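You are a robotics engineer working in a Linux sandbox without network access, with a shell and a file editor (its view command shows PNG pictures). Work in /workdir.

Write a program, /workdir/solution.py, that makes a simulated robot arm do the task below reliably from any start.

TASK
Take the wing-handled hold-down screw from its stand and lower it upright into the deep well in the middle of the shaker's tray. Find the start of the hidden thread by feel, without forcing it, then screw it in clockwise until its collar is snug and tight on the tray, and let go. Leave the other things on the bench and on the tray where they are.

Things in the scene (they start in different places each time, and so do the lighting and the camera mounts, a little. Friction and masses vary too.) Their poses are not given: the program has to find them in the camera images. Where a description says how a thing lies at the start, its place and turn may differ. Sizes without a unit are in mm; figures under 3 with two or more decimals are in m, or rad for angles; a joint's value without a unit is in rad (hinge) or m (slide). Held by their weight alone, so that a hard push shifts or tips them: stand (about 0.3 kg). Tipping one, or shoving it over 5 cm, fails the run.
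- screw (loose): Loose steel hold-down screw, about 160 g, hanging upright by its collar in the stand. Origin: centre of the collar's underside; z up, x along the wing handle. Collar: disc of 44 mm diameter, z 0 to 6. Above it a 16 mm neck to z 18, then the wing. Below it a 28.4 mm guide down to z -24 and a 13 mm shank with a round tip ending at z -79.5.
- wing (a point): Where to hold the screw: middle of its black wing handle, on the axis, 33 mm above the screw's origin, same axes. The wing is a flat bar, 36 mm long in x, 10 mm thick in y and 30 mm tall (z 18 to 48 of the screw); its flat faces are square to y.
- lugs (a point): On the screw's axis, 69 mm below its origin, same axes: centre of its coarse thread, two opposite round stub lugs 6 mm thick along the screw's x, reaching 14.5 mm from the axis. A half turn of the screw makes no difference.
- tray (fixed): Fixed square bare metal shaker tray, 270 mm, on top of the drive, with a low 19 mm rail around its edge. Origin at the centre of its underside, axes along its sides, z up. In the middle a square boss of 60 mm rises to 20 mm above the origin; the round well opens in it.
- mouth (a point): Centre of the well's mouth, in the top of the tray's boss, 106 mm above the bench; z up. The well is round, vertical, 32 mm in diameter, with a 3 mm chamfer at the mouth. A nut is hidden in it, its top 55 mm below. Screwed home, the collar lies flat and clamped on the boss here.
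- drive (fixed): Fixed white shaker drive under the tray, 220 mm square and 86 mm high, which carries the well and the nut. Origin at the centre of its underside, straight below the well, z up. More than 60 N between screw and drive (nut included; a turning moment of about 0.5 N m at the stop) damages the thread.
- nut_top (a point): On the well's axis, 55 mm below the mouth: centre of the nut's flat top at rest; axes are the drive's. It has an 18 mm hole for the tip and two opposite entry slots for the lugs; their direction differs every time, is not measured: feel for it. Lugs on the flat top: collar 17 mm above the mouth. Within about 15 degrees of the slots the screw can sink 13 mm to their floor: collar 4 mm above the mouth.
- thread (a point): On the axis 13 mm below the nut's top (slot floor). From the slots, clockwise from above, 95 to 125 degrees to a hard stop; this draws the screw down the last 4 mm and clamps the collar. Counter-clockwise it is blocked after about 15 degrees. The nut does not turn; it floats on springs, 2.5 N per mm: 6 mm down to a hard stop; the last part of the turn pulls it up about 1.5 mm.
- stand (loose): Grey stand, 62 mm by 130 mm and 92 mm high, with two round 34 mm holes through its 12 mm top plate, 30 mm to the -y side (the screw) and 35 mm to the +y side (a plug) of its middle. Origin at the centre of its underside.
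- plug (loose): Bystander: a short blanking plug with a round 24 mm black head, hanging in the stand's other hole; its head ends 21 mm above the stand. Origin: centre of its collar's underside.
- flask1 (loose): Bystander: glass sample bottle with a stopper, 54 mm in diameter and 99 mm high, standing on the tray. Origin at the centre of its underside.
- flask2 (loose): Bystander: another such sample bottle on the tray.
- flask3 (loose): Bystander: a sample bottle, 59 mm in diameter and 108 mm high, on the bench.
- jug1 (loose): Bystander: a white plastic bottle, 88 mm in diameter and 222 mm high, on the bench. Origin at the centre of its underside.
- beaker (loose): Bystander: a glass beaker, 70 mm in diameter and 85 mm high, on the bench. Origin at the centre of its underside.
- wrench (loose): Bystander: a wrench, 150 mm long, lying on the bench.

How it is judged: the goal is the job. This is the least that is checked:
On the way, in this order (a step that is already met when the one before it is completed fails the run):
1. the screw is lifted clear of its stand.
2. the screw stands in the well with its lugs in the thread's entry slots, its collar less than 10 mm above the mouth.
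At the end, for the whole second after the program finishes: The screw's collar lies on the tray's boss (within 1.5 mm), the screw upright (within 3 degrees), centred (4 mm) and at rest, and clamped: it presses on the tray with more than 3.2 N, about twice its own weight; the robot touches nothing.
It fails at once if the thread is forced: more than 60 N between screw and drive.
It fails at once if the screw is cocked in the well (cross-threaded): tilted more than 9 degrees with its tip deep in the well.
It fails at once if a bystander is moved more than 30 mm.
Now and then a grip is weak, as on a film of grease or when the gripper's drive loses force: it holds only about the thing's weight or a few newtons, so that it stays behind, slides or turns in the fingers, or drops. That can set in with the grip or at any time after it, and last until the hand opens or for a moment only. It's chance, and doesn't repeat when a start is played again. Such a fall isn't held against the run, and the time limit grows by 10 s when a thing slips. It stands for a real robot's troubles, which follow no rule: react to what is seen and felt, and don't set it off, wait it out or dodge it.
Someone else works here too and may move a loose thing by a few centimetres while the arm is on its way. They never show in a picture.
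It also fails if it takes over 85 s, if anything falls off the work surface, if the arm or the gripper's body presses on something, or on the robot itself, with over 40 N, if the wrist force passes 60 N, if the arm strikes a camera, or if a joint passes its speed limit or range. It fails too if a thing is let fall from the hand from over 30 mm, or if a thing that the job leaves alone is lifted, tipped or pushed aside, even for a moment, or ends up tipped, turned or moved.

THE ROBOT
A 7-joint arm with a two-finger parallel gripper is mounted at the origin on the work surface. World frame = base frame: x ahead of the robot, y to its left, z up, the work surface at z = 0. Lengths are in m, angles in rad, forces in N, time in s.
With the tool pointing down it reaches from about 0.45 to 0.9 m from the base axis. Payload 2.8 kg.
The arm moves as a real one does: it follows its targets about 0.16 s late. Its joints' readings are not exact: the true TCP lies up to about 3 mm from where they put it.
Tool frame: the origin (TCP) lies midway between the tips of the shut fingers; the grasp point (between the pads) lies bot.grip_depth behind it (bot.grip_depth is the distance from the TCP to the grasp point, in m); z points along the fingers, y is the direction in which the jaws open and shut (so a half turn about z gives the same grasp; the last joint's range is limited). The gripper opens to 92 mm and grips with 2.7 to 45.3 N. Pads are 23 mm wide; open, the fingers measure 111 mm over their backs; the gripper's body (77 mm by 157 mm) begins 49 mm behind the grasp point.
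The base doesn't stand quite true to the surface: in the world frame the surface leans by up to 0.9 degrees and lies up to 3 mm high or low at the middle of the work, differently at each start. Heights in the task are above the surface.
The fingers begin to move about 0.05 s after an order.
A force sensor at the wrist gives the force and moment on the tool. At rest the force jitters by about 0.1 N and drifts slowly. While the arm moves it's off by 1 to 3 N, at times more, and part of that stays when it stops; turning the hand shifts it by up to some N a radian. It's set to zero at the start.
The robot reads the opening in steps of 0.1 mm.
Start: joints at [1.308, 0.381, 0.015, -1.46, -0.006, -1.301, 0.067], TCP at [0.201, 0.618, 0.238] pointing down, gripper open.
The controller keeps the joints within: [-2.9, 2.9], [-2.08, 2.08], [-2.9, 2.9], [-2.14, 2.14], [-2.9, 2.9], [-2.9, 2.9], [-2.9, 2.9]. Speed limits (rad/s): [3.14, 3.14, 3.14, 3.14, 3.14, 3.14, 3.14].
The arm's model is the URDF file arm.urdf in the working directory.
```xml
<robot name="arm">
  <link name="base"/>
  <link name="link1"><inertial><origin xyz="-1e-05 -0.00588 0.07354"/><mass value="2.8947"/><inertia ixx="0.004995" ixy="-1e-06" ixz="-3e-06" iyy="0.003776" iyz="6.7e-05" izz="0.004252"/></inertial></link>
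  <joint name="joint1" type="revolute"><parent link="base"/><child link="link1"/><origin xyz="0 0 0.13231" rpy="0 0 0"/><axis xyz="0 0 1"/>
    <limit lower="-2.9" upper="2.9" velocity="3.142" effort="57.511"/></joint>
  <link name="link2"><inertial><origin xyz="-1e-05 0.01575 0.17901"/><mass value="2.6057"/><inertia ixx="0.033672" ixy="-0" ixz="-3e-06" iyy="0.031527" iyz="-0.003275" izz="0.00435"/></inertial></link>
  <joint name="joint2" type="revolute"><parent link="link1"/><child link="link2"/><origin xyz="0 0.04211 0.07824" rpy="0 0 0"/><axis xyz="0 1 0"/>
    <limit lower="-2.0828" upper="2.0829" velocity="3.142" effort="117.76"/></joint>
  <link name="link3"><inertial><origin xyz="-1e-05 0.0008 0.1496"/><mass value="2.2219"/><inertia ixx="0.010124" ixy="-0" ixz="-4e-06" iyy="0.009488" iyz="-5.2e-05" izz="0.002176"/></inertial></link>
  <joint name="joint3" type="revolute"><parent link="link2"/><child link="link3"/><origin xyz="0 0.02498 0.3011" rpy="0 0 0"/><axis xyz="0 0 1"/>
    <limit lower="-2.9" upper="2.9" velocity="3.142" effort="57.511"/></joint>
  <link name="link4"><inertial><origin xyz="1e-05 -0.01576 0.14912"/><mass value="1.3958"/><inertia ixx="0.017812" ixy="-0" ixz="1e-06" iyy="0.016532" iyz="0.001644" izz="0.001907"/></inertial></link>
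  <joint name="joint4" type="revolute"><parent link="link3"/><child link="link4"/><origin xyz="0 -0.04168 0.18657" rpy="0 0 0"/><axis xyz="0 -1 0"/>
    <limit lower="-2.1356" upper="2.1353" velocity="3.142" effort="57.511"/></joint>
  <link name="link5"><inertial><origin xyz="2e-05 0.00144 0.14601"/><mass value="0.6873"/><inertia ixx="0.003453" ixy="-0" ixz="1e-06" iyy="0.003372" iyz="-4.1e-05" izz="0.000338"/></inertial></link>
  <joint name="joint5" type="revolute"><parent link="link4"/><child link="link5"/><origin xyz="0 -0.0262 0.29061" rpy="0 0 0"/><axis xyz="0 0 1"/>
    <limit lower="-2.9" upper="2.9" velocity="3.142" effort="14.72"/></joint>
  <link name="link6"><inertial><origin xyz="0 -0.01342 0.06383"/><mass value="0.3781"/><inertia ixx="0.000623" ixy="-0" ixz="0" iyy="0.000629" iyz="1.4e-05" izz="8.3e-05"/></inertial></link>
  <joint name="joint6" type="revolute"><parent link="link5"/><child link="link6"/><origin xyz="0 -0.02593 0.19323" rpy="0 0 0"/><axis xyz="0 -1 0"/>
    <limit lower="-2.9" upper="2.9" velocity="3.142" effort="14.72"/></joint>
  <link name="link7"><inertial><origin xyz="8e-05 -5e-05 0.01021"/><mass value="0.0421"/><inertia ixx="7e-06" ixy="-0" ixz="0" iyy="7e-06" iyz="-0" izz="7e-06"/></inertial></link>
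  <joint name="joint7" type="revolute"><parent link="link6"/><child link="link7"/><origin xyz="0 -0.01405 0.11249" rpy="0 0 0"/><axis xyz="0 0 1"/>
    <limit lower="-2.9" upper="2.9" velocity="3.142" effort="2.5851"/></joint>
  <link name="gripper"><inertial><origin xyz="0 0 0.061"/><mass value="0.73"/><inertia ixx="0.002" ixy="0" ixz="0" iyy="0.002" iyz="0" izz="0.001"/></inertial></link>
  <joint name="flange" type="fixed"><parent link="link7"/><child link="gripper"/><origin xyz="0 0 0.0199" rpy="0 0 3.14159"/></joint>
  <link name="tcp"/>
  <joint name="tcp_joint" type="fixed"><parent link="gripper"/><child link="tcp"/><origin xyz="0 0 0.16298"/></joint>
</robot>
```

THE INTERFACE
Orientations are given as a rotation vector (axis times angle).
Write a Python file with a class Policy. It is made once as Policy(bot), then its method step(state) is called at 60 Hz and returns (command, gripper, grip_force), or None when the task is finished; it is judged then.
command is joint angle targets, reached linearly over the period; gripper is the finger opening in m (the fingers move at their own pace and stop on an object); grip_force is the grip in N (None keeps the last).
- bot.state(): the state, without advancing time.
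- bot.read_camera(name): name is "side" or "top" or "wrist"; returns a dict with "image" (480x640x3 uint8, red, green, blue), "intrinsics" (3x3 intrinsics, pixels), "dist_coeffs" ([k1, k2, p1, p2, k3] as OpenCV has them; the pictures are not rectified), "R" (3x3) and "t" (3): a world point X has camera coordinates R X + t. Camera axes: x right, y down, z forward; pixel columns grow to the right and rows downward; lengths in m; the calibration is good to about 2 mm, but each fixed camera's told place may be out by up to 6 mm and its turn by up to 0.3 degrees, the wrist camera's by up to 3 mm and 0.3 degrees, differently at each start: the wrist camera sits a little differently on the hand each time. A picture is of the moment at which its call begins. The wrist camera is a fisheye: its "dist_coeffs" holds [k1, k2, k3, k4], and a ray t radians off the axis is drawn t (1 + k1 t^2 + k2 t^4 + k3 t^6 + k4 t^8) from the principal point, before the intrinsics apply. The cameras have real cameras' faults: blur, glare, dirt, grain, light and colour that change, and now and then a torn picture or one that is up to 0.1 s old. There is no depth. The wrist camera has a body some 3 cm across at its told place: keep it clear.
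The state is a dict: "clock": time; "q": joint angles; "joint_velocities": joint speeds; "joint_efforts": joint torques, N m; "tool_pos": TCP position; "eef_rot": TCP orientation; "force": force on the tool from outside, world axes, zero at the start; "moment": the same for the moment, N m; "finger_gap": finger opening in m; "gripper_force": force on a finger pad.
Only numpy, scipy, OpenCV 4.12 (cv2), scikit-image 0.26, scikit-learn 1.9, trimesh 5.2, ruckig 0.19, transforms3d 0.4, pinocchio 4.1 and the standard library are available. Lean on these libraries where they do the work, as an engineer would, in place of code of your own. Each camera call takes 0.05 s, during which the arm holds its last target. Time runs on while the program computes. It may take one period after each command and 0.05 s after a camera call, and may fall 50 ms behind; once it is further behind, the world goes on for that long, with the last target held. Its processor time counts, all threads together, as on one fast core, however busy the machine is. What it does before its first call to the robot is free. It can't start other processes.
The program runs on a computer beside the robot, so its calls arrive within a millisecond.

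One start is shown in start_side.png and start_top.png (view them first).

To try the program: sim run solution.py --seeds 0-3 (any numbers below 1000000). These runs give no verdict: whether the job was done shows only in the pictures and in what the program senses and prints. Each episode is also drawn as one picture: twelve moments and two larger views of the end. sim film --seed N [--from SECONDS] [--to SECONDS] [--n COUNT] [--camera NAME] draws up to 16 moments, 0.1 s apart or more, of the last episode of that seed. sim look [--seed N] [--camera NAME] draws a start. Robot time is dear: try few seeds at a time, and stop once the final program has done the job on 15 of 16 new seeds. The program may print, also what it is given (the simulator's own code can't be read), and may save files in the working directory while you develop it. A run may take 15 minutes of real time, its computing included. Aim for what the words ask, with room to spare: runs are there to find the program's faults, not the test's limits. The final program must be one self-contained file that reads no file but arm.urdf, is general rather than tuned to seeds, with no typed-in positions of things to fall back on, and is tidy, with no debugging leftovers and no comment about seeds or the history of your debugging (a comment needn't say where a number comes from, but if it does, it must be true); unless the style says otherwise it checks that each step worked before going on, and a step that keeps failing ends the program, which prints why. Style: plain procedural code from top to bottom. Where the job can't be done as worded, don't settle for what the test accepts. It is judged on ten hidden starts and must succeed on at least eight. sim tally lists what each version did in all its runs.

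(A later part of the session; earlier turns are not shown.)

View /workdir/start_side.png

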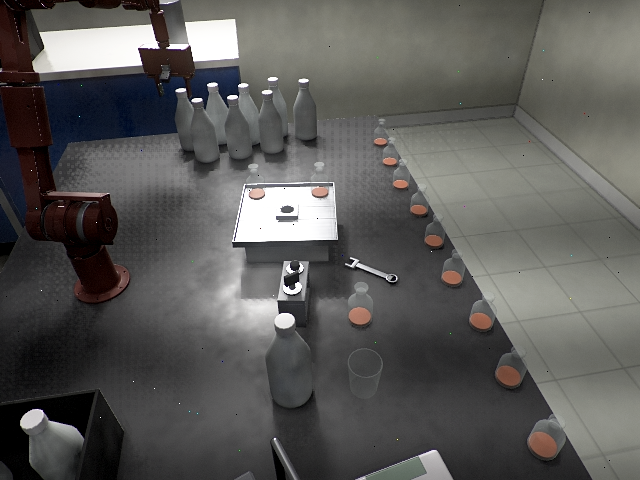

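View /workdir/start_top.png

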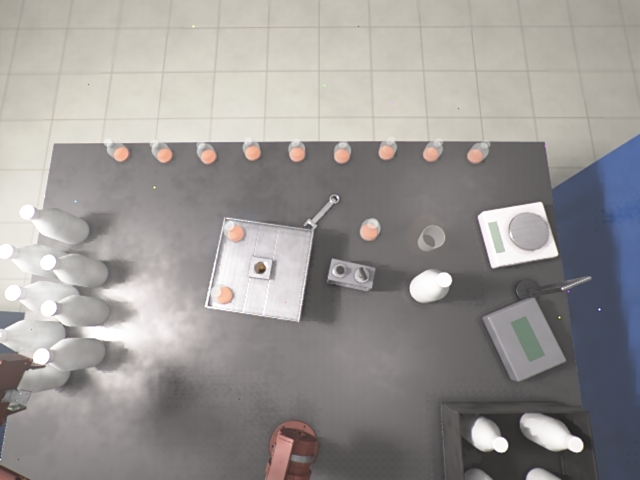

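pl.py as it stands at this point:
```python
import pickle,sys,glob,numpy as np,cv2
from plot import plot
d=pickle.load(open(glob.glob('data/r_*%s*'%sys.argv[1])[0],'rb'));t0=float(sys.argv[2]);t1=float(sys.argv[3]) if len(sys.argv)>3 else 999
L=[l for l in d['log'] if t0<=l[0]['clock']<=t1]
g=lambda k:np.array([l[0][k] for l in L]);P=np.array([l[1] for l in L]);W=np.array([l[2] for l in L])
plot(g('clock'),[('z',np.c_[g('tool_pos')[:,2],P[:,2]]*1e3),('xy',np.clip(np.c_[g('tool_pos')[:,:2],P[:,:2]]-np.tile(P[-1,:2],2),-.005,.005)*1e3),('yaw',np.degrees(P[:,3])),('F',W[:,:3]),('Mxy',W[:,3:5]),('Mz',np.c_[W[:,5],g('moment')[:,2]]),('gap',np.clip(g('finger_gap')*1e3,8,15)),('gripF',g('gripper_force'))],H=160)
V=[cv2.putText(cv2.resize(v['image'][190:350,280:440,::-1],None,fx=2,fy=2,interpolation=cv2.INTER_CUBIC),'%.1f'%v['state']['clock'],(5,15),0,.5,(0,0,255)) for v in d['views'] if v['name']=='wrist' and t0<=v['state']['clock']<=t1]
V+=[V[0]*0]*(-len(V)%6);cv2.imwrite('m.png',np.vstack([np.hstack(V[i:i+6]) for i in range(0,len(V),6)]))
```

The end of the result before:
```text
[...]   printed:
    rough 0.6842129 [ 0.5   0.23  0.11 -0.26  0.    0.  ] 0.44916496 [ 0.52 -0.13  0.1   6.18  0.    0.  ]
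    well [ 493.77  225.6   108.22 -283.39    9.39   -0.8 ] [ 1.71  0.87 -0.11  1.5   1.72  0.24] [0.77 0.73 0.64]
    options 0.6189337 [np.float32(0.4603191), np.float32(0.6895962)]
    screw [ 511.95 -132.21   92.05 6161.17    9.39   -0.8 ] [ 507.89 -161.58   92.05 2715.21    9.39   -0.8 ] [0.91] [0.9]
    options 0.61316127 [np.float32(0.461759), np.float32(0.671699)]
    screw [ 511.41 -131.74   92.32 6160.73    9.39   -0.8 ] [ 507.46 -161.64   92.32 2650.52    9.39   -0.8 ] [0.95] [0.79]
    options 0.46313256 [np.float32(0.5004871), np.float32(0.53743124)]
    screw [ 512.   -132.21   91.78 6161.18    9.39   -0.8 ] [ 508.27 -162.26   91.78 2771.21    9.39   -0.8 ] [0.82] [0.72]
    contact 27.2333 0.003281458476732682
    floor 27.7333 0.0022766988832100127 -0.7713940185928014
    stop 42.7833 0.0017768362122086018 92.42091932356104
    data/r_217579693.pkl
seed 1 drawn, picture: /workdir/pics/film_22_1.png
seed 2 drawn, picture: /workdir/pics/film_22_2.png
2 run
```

```bash
cd /workdir; python pl.py 579693 19; cp m2.png m3.png; python pl.py 560749 10; cp m.png m4.png;python pl.py 560749 21
```

View /workdir/m2.png

View /workdir/m3.png

View /workdir/m4.png

View /workdir/pics/film_22_2.png

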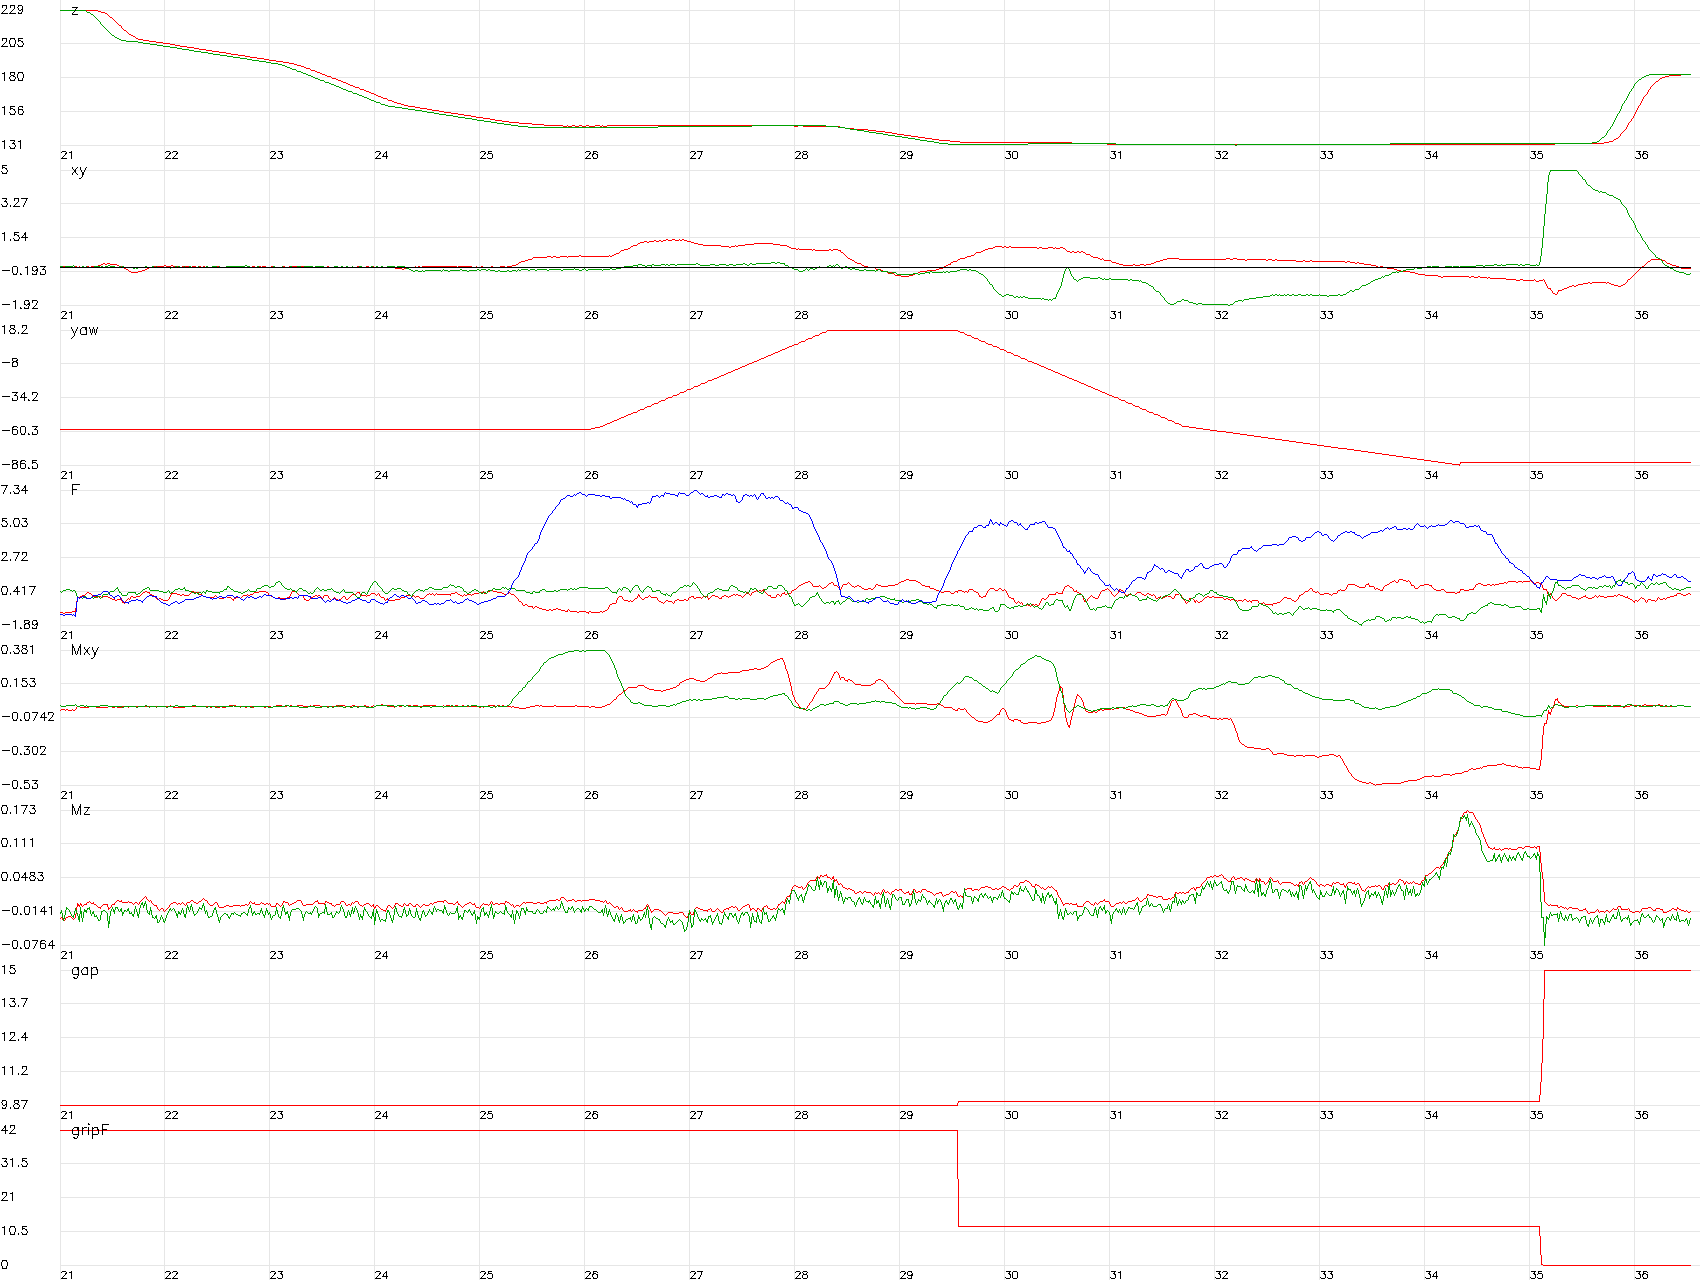

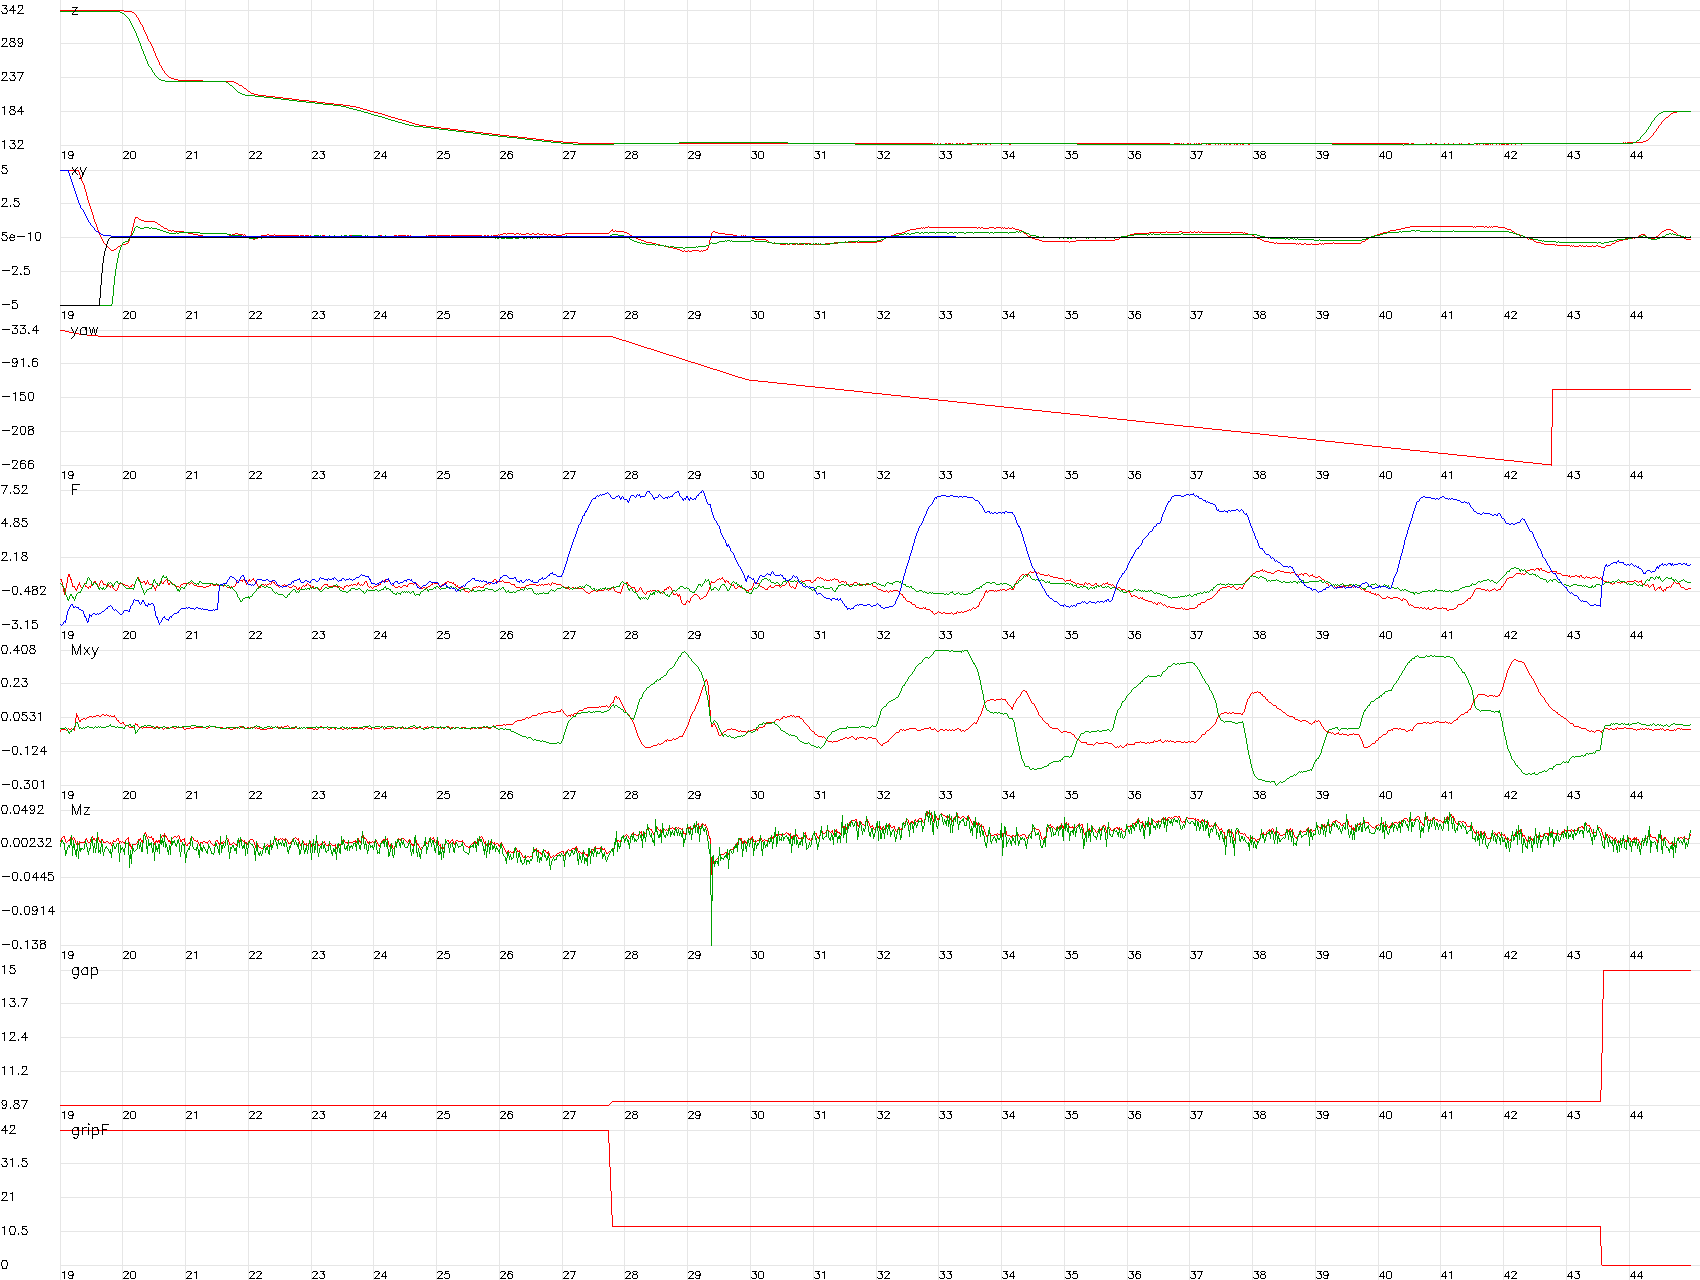

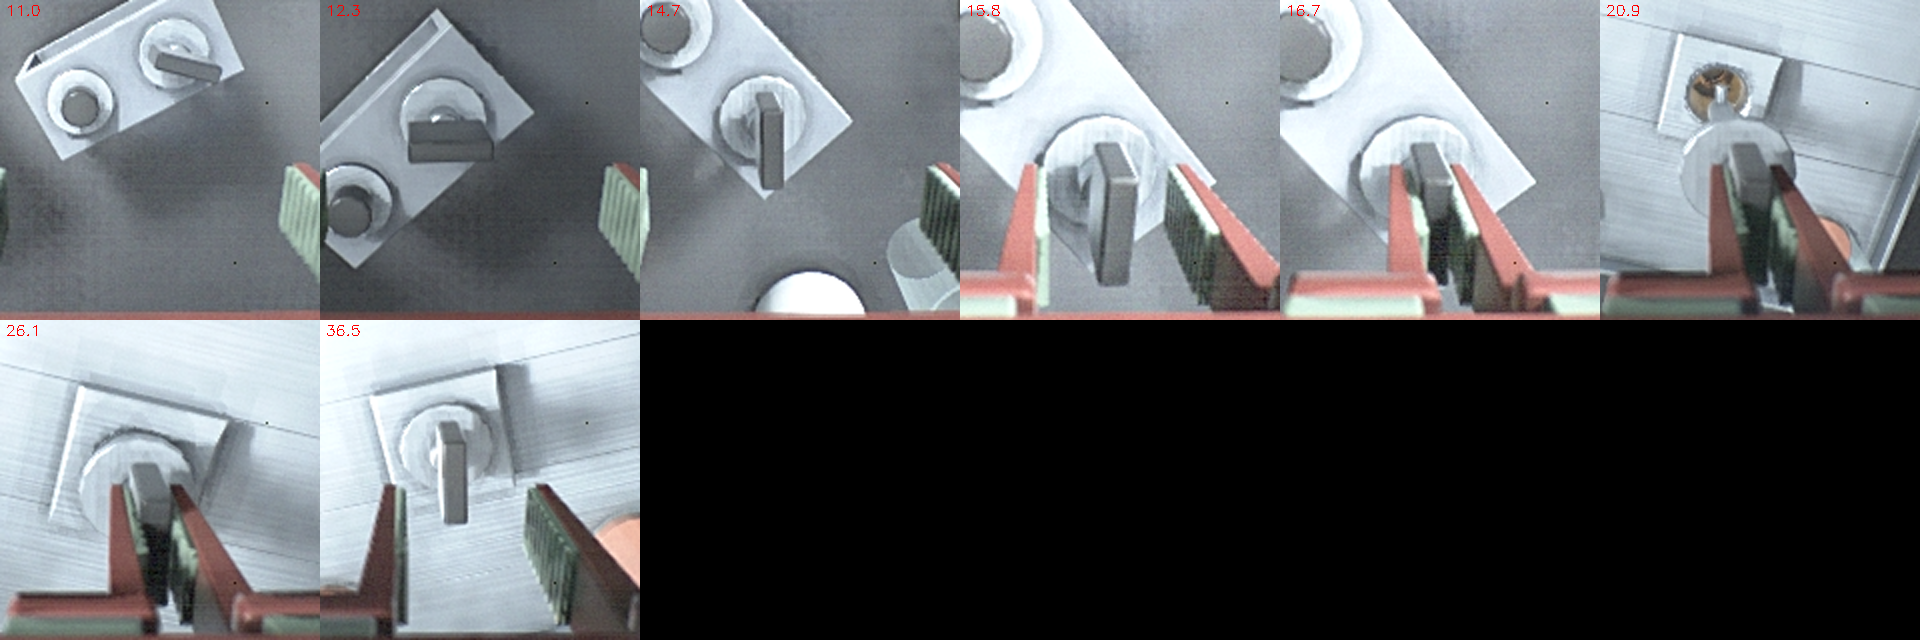

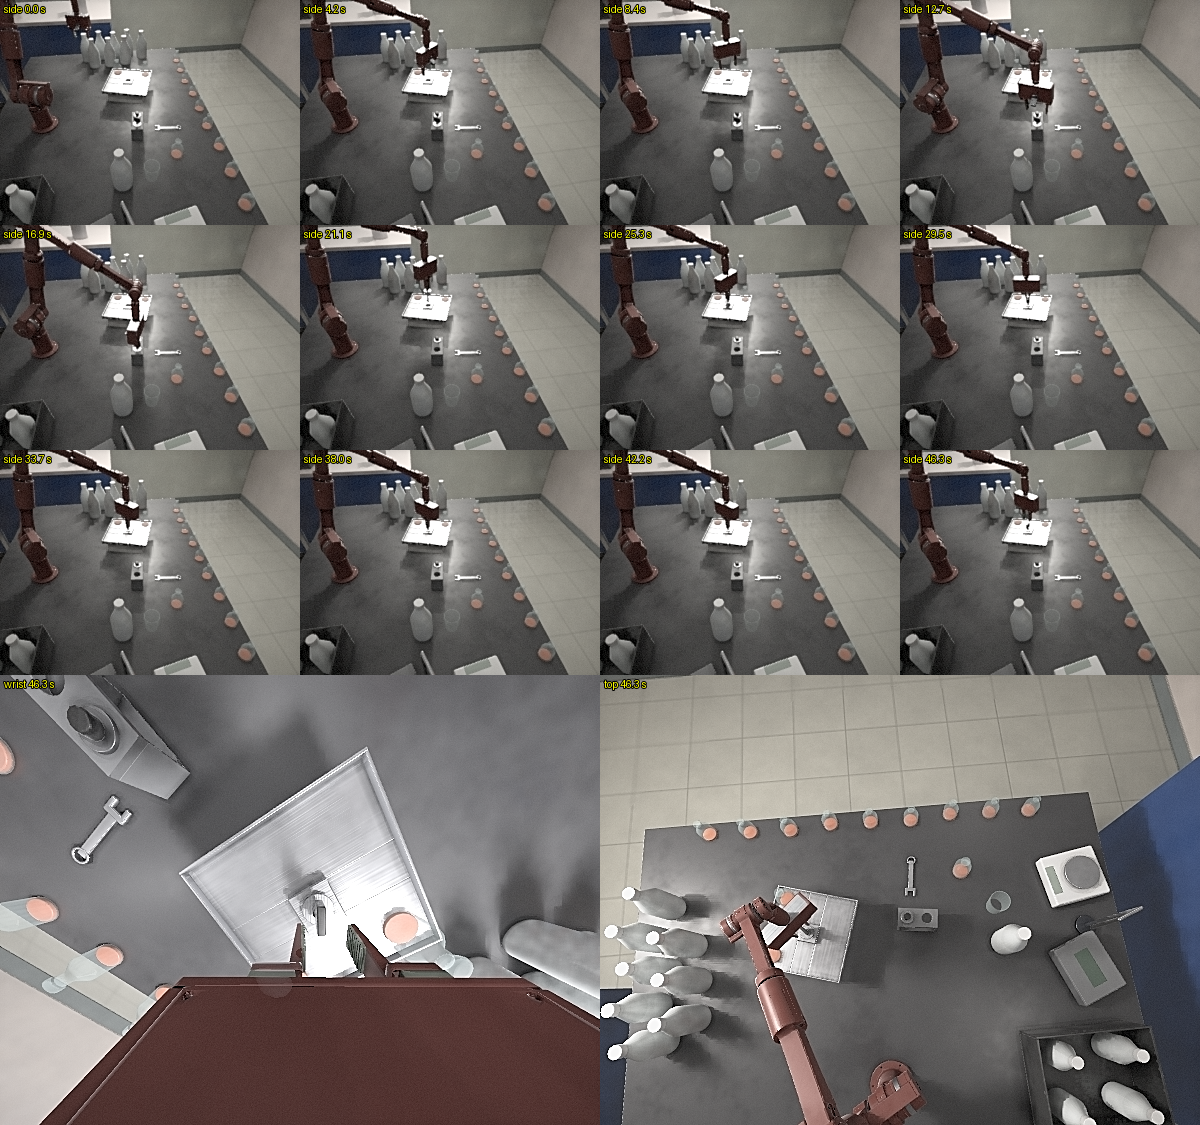

